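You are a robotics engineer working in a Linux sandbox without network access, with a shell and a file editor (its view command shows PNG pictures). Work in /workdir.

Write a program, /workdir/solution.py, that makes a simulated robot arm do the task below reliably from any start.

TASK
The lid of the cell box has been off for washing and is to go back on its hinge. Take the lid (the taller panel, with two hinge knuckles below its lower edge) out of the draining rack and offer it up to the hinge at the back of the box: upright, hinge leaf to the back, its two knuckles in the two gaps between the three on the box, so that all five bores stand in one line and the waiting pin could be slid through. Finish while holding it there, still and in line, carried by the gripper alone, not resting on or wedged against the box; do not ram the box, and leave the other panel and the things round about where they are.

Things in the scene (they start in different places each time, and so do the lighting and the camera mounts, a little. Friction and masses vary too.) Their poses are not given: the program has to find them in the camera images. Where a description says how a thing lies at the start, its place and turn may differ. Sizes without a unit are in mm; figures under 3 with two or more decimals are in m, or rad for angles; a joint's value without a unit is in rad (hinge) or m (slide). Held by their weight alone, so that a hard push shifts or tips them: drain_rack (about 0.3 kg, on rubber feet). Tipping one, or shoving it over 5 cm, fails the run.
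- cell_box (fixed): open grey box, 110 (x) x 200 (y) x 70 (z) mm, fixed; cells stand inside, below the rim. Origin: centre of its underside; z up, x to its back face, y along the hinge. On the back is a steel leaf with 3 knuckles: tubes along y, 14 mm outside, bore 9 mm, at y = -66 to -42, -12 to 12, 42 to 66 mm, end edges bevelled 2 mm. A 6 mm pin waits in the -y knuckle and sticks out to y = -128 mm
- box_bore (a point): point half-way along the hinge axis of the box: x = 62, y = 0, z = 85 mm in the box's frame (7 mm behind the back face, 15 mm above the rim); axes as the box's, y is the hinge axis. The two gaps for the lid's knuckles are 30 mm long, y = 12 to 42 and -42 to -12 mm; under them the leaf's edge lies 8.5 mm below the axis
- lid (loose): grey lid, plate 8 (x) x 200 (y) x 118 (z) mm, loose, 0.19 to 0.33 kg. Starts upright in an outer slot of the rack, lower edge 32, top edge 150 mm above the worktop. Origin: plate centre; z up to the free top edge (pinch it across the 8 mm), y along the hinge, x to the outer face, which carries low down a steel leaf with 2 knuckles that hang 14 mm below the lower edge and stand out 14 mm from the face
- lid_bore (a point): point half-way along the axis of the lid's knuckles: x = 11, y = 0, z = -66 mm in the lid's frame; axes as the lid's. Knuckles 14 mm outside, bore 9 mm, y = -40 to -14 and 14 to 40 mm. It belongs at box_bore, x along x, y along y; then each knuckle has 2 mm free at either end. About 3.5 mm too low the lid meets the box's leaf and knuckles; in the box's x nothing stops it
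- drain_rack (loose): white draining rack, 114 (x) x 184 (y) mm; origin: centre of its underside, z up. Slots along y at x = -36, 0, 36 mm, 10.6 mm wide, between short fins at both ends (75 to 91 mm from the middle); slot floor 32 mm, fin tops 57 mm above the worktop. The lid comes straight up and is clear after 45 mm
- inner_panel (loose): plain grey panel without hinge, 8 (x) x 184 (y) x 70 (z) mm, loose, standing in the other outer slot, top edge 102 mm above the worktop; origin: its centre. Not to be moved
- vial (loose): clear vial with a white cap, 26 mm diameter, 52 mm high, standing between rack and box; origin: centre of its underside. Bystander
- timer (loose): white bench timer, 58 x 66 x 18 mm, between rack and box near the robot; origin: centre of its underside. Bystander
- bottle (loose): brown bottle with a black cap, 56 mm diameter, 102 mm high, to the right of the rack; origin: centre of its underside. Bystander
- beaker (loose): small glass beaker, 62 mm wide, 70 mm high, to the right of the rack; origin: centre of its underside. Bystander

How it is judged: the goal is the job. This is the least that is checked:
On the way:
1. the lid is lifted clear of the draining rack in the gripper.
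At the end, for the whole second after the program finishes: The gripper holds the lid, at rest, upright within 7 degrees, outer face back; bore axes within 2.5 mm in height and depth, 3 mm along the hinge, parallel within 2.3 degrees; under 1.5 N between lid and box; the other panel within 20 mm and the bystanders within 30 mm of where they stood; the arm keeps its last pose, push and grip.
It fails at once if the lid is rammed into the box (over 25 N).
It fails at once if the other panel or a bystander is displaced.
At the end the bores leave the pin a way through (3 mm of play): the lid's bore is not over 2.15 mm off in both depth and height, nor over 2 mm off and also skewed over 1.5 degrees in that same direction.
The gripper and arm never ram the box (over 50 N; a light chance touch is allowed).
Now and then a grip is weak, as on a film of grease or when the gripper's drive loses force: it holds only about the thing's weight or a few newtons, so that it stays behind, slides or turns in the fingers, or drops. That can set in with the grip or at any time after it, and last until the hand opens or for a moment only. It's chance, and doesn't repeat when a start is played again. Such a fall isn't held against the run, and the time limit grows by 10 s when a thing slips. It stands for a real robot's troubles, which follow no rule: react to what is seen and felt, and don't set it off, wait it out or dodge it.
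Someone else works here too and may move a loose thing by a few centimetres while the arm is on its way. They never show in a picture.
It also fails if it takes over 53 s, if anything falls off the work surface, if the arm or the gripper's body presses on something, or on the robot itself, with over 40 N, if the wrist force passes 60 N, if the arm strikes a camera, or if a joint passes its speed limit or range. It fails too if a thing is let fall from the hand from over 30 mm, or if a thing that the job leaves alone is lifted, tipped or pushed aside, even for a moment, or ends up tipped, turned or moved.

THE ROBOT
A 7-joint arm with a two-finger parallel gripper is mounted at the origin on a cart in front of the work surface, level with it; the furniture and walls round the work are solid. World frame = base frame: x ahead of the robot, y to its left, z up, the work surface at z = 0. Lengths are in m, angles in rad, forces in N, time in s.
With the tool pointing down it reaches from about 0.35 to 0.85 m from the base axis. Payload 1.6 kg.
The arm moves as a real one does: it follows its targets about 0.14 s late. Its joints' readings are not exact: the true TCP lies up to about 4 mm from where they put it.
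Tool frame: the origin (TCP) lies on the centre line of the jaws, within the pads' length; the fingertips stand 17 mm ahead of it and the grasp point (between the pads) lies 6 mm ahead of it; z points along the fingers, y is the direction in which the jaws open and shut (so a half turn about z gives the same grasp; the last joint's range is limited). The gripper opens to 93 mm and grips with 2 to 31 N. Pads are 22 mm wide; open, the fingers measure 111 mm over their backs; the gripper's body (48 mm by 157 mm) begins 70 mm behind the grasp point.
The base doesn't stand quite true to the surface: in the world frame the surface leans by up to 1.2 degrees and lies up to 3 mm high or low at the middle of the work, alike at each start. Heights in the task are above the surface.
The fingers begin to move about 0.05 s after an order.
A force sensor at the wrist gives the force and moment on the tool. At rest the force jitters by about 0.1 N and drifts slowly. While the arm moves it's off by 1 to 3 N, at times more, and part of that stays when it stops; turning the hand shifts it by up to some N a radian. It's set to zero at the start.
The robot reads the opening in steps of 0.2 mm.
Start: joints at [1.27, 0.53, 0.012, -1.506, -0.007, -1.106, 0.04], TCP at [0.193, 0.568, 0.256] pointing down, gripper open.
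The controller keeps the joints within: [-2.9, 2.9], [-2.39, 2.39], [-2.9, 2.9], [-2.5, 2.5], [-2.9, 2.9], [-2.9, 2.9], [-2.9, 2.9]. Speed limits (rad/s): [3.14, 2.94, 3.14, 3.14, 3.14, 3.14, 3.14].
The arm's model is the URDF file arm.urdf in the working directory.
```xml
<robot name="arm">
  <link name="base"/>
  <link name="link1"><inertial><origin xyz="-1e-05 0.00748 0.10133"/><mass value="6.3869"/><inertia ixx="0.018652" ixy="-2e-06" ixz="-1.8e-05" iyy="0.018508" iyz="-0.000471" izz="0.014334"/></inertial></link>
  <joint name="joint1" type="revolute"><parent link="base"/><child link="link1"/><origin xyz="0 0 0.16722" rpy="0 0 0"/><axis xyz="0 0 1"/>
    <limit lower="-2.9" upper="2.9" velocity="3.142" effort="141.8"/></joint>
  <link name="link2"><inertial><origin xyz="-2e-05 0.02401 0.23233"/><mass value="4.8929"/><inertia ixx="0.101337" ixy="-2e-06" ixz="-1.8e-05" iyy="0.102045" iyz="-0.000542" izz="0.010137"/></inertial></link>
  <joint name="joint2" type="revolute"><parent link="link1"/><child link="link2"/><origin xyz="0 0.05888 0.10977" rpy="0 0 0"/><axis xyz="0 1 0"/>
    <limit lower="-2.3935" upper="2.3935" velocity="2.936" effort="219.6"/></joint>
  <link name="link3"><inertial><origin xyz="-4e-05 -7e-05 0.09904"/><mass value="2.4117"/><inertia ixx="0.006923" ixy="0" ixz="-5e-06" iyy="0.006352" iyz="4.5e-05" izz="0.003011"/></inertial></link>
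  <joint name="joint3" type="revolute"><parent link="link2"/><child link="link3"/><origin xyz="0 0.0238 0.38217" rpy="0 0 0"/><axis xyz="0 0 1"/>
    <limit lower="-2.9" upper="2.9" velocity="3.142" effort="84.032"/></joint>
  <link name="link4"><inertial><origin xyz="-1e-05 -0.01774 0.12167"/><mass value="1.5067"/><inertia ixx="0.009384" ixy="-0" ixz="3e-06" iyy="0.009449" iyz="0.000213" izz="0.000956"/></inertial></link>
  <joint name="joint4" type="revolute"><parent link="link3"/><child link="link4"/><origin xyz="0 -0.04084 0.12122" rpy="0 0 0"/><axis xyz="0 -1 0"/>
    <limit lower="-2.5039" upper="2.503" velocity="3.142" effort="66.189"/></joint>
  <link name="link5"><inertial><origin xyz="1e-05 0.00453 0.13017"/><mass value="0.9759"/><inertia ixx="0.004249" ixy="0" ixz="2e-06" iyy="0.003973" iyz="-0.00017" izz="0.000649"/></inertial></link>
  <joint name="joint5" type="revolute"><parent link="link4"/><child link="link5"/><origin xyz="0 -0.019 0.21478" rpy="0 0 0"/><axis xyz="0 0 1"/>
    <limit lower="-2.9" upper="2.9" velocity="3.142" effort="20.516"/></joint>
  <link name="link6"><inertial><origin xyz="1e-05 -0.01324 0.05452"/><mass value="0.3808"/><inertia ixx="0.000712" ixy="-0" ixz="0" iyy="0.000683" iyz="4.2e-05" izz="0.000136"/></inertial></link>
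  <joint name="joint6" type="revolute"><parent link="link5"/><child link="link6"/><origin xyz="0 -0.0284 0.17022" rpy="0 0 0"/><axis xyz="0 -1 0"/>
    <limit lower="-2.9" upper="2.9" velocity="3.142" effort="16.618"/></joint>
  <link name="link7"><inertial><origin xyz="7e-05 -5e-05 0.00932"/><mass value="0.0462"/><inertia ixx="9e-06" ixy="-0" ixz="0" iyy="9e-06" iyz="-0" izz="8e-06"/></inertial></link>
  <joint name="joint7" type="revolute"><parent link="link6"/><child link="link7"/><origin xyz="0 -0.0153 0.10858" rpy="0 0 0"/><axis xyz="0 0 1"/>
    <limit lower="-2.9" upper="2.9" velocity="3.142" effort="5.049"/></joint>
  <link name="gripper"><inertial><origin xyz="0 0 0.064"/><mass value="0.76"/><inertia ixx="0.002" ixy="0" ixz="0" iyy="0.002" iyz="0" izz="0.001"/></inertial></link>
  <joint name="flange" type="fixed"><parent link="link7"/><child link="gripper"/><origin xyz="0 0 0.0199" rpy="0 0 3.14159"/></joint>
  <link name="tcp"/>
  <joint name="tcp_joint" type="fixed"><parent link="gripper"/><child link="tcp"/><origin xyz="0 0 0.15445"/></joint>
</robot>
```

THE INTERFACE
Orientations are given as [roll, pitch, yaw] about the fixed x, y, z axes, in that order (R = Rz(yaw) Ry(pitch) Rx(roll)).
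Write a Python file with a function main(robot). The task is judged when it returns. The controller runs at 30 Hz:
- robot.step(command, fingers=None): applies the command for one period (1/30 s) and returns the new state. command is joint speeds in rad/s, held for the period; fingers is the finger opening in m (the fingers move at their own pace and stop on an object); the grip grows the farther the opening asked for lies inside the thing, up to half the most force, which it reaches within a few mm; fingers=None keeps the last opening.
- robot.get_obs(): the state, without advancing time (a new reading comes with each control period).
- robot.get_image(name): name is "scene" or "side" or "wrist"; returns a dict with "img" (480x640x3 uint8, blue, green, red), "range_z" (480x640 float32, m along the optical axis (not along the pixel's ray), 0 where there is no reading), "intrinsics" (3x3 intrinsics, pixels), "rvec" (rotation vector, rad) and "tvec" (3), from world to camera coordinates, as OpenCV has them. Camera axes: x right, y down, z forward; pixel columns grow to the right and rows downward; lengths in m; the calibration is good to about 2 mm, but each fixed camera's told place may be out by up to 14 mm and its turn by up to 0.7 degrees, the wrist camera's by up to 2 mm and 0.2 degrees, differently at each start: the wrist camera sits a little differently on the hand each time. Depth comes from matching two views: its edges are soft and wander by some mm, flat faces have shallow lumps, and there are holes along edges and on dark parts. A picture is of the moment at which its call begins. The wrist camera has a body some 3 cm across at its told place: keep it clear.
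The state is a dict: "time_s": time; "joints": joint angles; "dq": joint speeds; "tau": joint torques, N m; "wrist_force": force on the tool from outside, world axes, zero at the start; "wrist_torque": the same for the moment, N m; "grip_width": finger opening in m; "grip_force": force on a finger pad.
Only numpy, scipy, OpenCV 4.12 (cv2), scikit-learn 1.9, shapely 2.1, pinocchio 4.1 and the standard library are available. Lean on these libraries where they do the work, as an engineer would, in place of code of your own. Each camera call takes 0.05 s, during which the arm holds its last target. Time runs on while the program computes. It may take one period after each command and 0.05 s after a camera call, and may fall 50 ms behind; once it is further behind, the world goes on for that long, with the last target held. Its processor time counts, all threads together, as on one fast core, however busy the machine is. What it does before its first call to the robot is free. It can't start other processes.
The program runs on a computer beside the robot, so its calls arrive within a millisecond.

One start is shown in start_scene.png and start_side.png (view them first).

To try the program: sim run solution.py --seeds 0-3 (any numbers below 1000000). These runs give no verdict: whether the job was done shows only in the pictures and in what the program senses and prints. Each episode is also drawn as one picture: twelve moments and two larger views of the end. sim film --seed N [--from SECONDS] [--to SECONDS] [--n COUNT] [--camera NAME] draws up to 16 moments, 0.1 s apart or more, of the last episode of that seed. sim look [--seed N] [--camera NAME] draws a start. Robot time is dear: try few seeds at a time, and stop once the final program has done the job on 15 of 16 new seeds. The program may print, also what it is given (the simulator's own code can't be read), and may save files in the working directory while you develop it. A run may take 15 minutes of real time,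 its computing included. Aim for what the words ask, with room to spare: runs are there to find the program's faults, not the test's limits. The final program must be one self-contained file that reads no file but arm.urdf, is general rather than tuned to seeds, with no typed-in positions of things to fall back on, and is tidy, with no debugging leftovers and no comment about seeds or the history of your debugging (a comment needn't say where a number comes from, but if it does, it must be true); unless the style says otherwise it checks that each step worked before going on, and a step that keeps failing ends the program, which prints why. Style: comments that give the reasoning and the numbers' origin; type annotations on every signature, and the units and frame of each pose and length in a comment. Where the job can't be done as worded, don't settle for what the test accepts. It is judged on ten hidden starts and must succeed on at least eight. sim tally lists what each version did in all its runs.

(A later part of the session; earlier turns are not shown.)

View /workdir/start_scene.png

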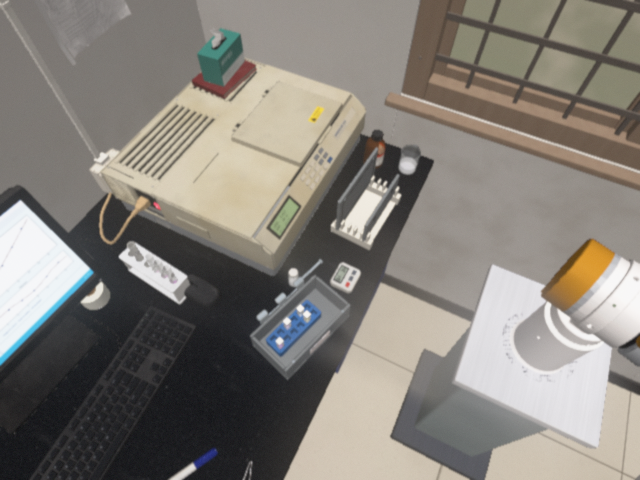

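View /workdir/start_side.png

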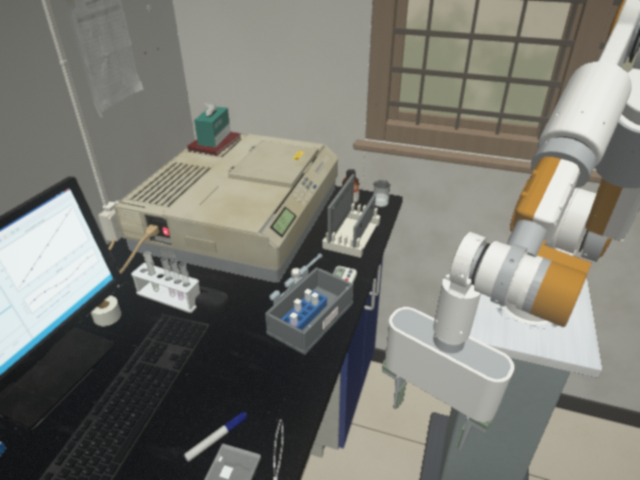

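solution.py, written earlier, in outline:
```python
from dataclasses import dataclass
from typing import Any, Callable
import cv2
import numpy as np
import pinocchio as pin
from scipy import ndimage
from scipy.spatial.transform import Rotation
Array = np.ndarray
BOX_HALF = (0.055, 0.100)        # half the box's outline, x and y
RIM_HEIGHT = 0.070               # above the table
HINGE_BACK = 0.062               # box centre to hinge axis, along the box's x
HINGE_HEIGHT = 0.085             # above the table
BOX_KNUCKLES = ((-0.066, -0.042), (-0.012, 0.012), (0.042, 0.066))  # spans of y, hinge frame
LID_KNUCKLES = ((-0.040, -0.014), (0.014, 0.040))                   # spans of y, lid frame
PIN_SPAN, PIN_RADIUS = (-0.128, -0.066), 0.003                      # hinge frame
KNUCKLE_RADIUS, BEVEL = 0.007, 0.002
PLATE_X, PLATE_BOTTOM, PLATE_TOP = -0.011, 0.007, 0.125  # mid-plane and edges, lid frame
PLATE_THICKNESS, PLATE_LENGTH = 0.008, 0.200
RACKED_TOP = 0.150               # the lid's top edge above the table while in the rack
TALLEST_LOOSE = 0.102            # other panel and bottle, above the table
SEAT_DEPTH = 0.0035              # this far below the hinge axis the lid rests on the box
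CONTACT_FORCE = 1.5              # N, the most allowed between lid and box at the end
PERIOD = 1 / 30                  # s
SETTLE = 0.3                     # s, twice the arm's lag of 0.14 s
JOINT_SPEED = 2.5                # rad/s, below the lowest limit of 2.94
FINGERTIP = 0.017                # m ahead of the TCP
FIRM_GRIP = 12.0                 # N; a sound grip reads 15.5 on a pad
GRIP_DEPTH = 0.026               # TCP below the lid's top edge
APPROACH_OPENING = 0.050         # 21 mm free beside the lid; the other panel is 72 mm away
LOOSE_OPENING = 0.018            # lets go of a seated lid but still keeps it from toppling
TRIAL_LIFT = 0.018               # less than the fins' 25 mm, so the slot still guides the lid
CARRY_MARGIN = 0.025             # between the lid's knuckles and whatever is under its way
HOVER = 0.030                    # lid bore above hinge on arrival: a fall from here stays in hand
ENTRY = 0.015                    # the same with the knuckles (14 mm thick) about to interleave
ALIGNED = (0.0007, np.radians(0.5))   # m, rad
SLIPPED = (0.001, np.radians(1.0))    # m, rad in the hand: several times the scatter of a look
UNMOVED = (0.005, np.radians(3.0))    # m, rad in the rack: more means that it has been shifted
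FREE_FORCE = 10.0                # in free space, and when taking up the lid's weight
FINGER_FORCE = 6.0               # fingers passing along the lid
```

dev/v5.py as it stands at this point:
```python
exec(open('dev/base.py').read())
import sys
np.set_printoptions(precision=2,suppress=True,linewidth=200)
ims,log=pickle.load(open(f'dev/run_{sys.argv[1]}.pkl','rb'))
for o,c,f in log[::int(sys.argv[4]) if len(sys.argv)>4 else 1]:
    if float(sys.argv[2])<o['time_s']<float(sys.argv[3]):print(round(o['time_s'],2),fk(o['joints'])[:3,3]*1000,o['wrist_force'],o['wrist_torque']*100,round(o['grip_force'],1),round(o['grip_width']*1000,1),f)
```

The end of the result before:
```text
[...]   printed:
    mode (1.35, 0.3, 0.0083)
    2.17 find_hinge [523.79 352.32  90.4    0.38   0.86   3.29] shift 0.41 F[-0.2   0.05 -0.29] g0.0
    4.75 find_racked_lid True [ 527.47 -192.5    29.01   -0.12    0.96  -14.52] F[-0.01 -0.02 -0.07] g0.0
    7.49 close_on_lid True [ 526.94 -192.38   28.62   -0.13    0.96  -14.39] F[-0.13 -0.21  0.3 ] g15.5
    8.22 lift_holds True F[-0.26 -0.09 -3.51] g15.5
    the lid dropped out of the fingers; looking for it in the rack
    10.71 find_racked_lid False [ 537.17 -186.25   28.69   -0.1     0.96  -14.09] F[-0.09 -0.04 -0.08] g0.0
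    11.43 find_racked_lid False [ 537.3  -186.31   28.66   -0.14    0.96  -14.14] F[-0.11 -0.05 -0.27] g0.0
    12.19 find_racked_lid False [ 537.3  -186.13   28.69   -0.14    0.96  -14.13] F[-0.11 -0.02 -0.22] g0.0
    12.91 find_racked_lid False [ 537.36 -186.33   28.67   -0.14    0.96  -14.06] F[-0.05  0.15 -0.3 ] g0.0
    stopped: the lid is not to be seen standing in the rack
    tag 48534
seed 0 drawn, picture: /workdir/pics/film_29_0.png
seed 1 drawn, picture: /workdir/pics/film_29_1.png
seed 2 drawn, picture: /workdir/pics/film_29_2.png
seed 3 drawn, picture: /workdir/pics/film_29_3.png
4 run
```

```bash
cd /workdir; cat > dev/v6.py <<'E'
exec(open('dev/base.py').read())
import sys
ims,log=pickle.load(open(f'dev/run_{sys.argv[1]}.pkl','rb'));rows=[]
for k in sys.argv[2:]:
    im=ims[int(k)];z=im['range_z'];d=cv2.applyColorMap(np.clip((z-.1)/.35*255,0,255).astype(np.uint8),cv2.COLORMAP_TURBO);d[z==0]=0
    rows.append(np.hstack([im['img'],d]))
cv2.imwrite('dev/a.png',np.vstack(rows))
E
python3 dev/v6.py 48534 3 -1; python3 dev/v5.py 51543 7.9 9.4 2;python3 dev/v5.py 48534 8.6 9.6 2
```

View /workdir/dev/a.png

```text
7.97 [ 474.38 -127.29  128.58] [0.01 0.46 2.05] [ 1.96 12.82 -2.1 ] 15.5 8.0 0.0
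8.03 [ 474.38 -127.29  128.58] [-0.14  0.44  2.85] [ 3.63 13.22 -2.45] 15.5 8.0 0.0
8.1 [ 474.38 -127.29  128.57] [-0.21  0.6   3.71] [ 5.5  14.5  -2.51] 15.5 8.0 0.0
8.17 [ 474.37 -127.29  128.57] [0.01 0.59 3.45] [ 3.96 10.03 -2.7 ] 15.5 8.0 0.0
8.23 [ 473.87 -127.23  128.76] [ 0.62  0.64 -3.75] [ 3.62 -7.46 -1.14] 15.5 8.0 0.0
8.3 [ 473.07 -127.11  130.5 ] [ 1.25  0.92 -3.74] [  8.25 -39.34  -3.78] 15.5 8.0 0.0
8.37 [ 473.3  -127.23  134.86] [ 0.44  0.44 -3.06] [  3.83 -17.33  -3.85] 15.5 8.0 0.0
8.43 [ 473.77 -127.39  140.36] [ 0.33  0.67 -2.79] [ 2.7   0.34 -0.87] 15.5 8.0 0.0
8.5 [ 474.63 -127.57  145.01] [ 0.63  0.4  -2.57] [ 2.22 -2.12 -0.5 ] 15.5 8.0 0.0
8.57 [ 475.12 -127.65  147.44] [ 0.21  0.39 -2.61] [ 2.39 -2.5  -0.36] 15.5 8.0 0.0
8.63 [ 474.96 -127.58  147.77] [ 0.08  0.5  -2.91] [ 3.34 -0.76  0.05] 15.5 8.0 0.0
8.7 [ 474.75 -127.53  147.51] [ 0.17  0.3  -2.47] [-2.34 -1.31  0.05] 15.5 8.0 0.0
8.77 [ 474.6  -127.48  147.17] [ 0.37  0.82 -2.09] [9.96 1.14 0.01] 15.5 8.0 0.0
8.88 [ 474.6  -127.45  146.97] [-0.3   0.48 -1.77] [ 1.74  8.52 -0.03] 15.5 8.0 0.0
8.95 [ 474.62 -127.45  146.97] [ 0.17  0.43 -1.48] [-0.14  1.87 -0.93] 15.5 8.0 0.0
9.02 [ 474.63 -127.45  146.95] [ 0.15  0.57 -0.1 ] [ 2.83  3.87 -0.69] 15.5 8.0 0.0
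9.08 [ 474.71 -127.47  146.91] [-0.22  0.9   2.27] [ 9.26 13.87 -0.92] 15.5 8.0 0.0
9.15 [ 474.76 -127.49  146.81] [-0.2   0.45  1.88] [-0.13 18.72 -0.73] 15.5 8.0 0.0
9.22 [ 474.76 -127.49  146.81] [-0.36  0.39  1.97] [-0.1  19.33 -0.33] 15.5 8.0 0.0
9.28 [ 474.76 -127.49  146.82] [-0.3   0.47  0.67] [-1.65 19.01 -0.89] 15.5 8.0 0.0
9.35 [ 474.74 -127.49  146.84] [-0.32 -0.03 -0.73] [-6.41 15.39 -0.92] 15.5 8.0 0.0
8.61 [ 517.73 -189.66  161.96] [-0.05 -0.07 -4.78] [-0.32 -0.95 -0.03] 15.5 8.0 0.0
8.68 [ 518.13 -189.64  176.27] [ 0.03  0.09 -3.63] [-0.89 -0.48  0.36] 15.5 8.0 0.0
8.74 [ 518.91 -189.73  193.74] [-0.14  0.19 -4.04] [-1.59 -0.4   0.6 ] 15.5 8.0 0.0
8.81 [ 519.83 -189.86  211.99] [-0.31 -0.6  -2.54] [-0.9  -0.42 -0.32] 15.5 8.0 0.0
8.88 [ 520.84 -190.1   228.57] [-0.49 -0.65  0.14] [-1.38 -0.88  0.01] 0.0 8.1 0.0
8.94 [ 521.7  -190.27  241.22] [ 0.59 -0.37  0.63] [-1.1  -1.18 -0.05] 0.0 8.3 0.0
9.01 [ 521.77 -189.78  248.25] [ 0.39 -0.72  0.48] [-3.91 -0.69  0.64] 0.0 8.3 0.0
9.07 [ 521.24 -186.97  250.04] [ 0.17 -0.2   0.15] [-5.14  0.41  0.05] 0.0 7.2 0.0
9.14 [ 520.72 -180.76  249.25] [ 0.46 -1.26 -0.35] [-7.12 -1.57  0.13] 0.0 1.9 0.05
9.21 [ 519.76 -171.55  248.01] [-0.14  0.75 -0.04] [ 4.38 -0.37  0.32] 0.0 7.8 0.05
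9.28 [ 519.35 -165.8   247.94] [-0.62  0.34 -0.58] [ 3.92  0.05 -0.23] 0.0 24.3 0.05
9.34 [ 519.72 -164.18  248.55] [-0.24  0.06 -0.09] [ 0.3  -2.23  0.21] 0.0 41.8 0.05
9.41 [ 519.85 -164.12  248.72] [-0.15  0.11 -0.42] [-1.32 -0.69 -0.04] 0.0 48.0 0.05
9.47 [ 519.88 -164.13  248.71] [-0.17 -0.24 -0.35] [-1.66 -0.75 -0.01] 0.0 49.5 0.05
9.54 [ 519.9  -164.15  248.71] [-0.22 -0.1  -0.46] [-1.01 -0.9   0.33] 0.0 49.9 0.05
```

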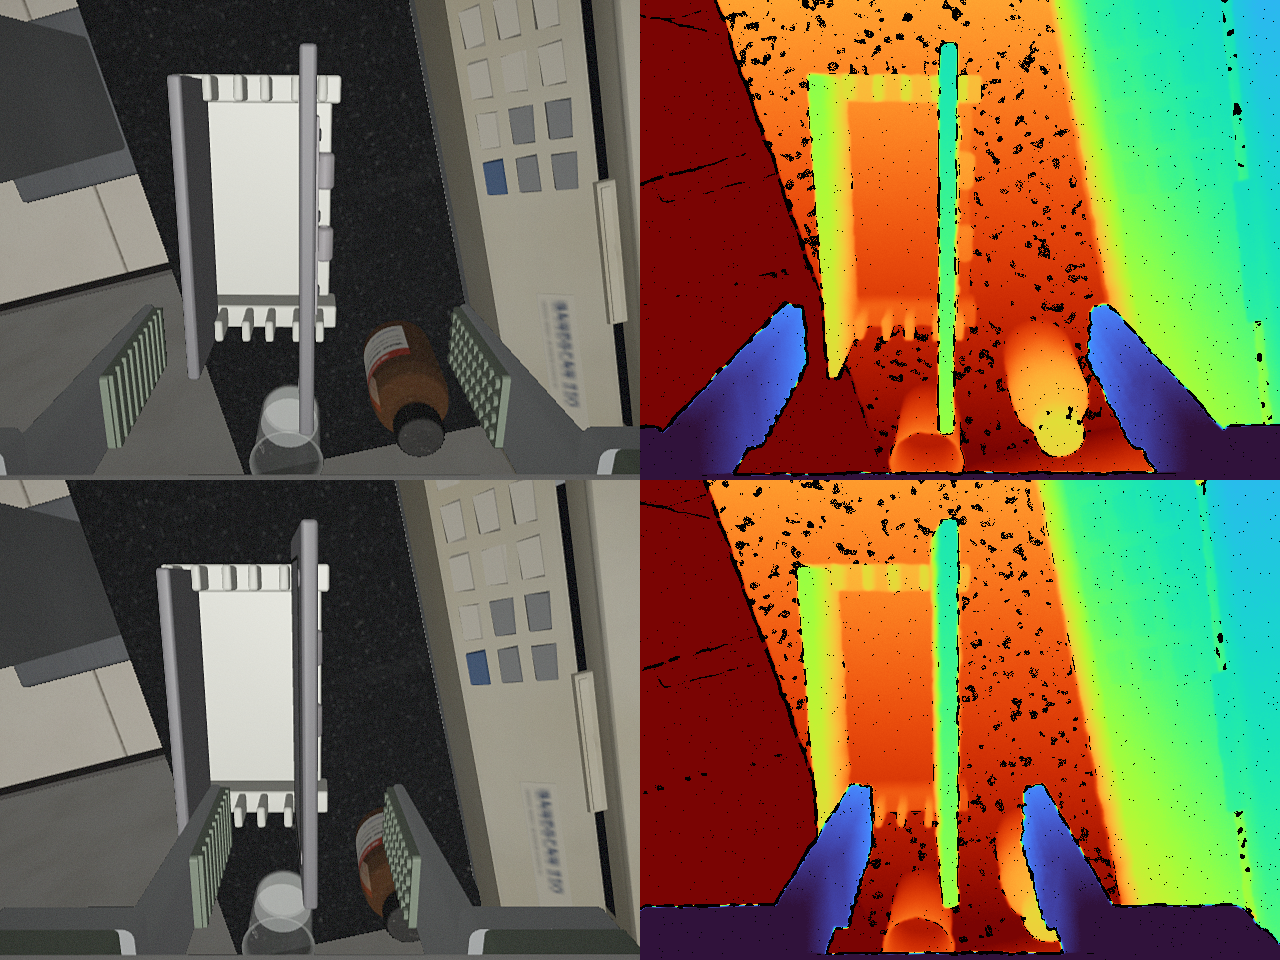

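```bash
cd /workdir; python3 dev/v6.py 51543 5 6; cat > dev/t5.py <<'E'
import sys,glob,pickle,time;sys.path.insert(0,'.')
from solution import *
np.set_printoptions(precision=1,suppress=True,linewidth=200)
class R:
    def __init__(s,d):s.d=d
    def get_obs(s):return s.d['obs']
    def get_image(s,n):return s.d
for f in sorted(glob.glob('dev/run_*.pkl')):
    ims,log=pickle.load(open(f,'rb'));r=R(ims[0]);j=Job(r);j.arm.travel=lambda *a:None
    r.d=ims[1];j.arm.centre_camera();j.arm.centre_camera=lambda:None;r.d=ims[2];j.find_hinge()
    for k in [3,4]+([-4,-3,-1] if '48534' in f else []):
        r.d=ims[k]
        if j.arm.tool_at(r.d['obs']['joints'])[2,3]<.23:continue
        ok=j.find_racked_lid();v=j.arm.look();E=j.racked@TOP_EDGE
        P=v.cloud(E,1);P=P[(np.abs(P-(0,0,-.07))<(.02,.07,.03)).all(1)];c=transform(inverse(E),v.camera[None,:3,3])[0]
        side=np.sign(P[:,0]-P[:,2]*c[0]/c[2]);l=np.degrees(np.arctan((P[:,0]-side*.004)/P[:,2]))
        print(f,k,ok,'cam',round(c[0]*1000,1),len(P),(side>0).sum(),np.percentile(l,(10,25,50,75,90)),round(l.mean(),1))
E
python3 dev/t5.py
```

View /workdir/dev/a.png

```text
dev/run_46907.pkl 3 False cam -8.3 418 125 [-3.7 -3.2 -0.1  0.2  0.3] -1.0
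dev/run_46907.pkl 4 True cam 1.1 478 354 [-1.7 -1.4 -1.1  0.6  1.5] -0.6
dev/run_47127.pkl 3 False cam -4.9 222 116 [-2.8 -2.7 -2.   0.2  0.4] -1.2
dev/run_47127.pkl 4 True cam 1.0 439 335 [-1.6 -1.5 -1.2 -0.6  1.5] -0.7
dev/run_47305.pkl 3 False cam -2.9 245 146 [-2.4 -2.  -1.5  0.4  0.8] -1.0
dev/run_47305.pkl 4 True cam 0.6 456 359 [-1.9 -1.5 -1.2 -0.8  1.4] -0.8
dev/run_47390.pkl 3 False cam -4.2 169 108 [-2.6 -2.6 -2.2  0.1  0.5] -1.5
dev/run_47390.pkl 4 True cam 0.9 502 395 [-1.8 -1.6 -1.3 -0.8  1.6] -0.8
dev/run_47504.pkl 3 False cam -5.3 258 127 [-2.9 -2.7 -1.   0.2  0.4] -1.2
dev/run_47504.pkl 4 True cam 1.4 561 428 [-1.8 -1.5 -1.2 -0.1  1.6] -0.7
dev/run_47827.pkl 3 False cam -8.0 448 129 [-3.5 -3.  -0.2 -0.   0.2] -1.0
dev/run_47827.pkl 4 True cam 2.5 542 440 [-1.5 -1.4 -1.1 -0.6  1.6] -0.6
dev/run_47932.pkl 3 True cam -2.9 265 138 [-2.4 -2.1 -1.2  0.6  0.8] -0.8
dev/run_48515.pkl 3 False cam -4.1 246 128 [-2.5 -2.3 -1.6  0.4  0.6] -1.0
dev/run_48515.pkl 4 False cam 155.8 12090 12090 [-1.8 -0.9 -0.2  0.2  0.6] -0.4
dev/run_48534.pkl 3 True cam 1.4 541 449 [-1.6 -1.4 -1.2 -0.8  1.5] -0.8
dev/run_48534.pkl -4 False cam -6.0 1671 60 [3.5 3.8 4.1 4.3 4.5] 3.9
dev/run_48534.pkl -3 False cam 1.7 1016 104 [0.1 3.9 4.  4.2 4.4] 3.7
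dev/run_48534.pkl -1 False cam 1.9 1026 95 [3.4 3.9 4.1 4.3 4.4] 3.8
dev/run_48823.pkl 3 False cam -5.7 223 101 [-3.1 -2.5 -0.4  0.3  0.4] -1.1
dev/run_48823.pkl 4 True cam 1.7 561 456 [-1.6 -1.5 -1.2 -0.8  1.5] -0.8
dev/run_48958.pkl 3 False cam 7.5 902 805 [-1.2 -0.8 -0.4 -0.   2.3] -0.2
dev/run_48958.pkl 4 True cam 2.9 650 563 [-1.6 -1.3 -1.  -0.5  1.7] -0.7
dev/run_50819.pkl 3 True cam 7.8 981 895 [-1.5 -1.2 -0.7 -0.3  0.3] -0.4
dev/run_51543.pkl 3 True cam 7.2 1025 947 [-1.3 -1.  -0.6 -0.2  0.5] -0.3
dev/run_51894.pkl 3 False cam 8.3 1045 966 [-1.5 -1.2 -0.7 -0.2  0.3] -0.5
dev/run_51894.pkl 4 True cam 1.5 498 389 [-1.6 -1.5 -1.2 -0.7  1.7] -0.6
```

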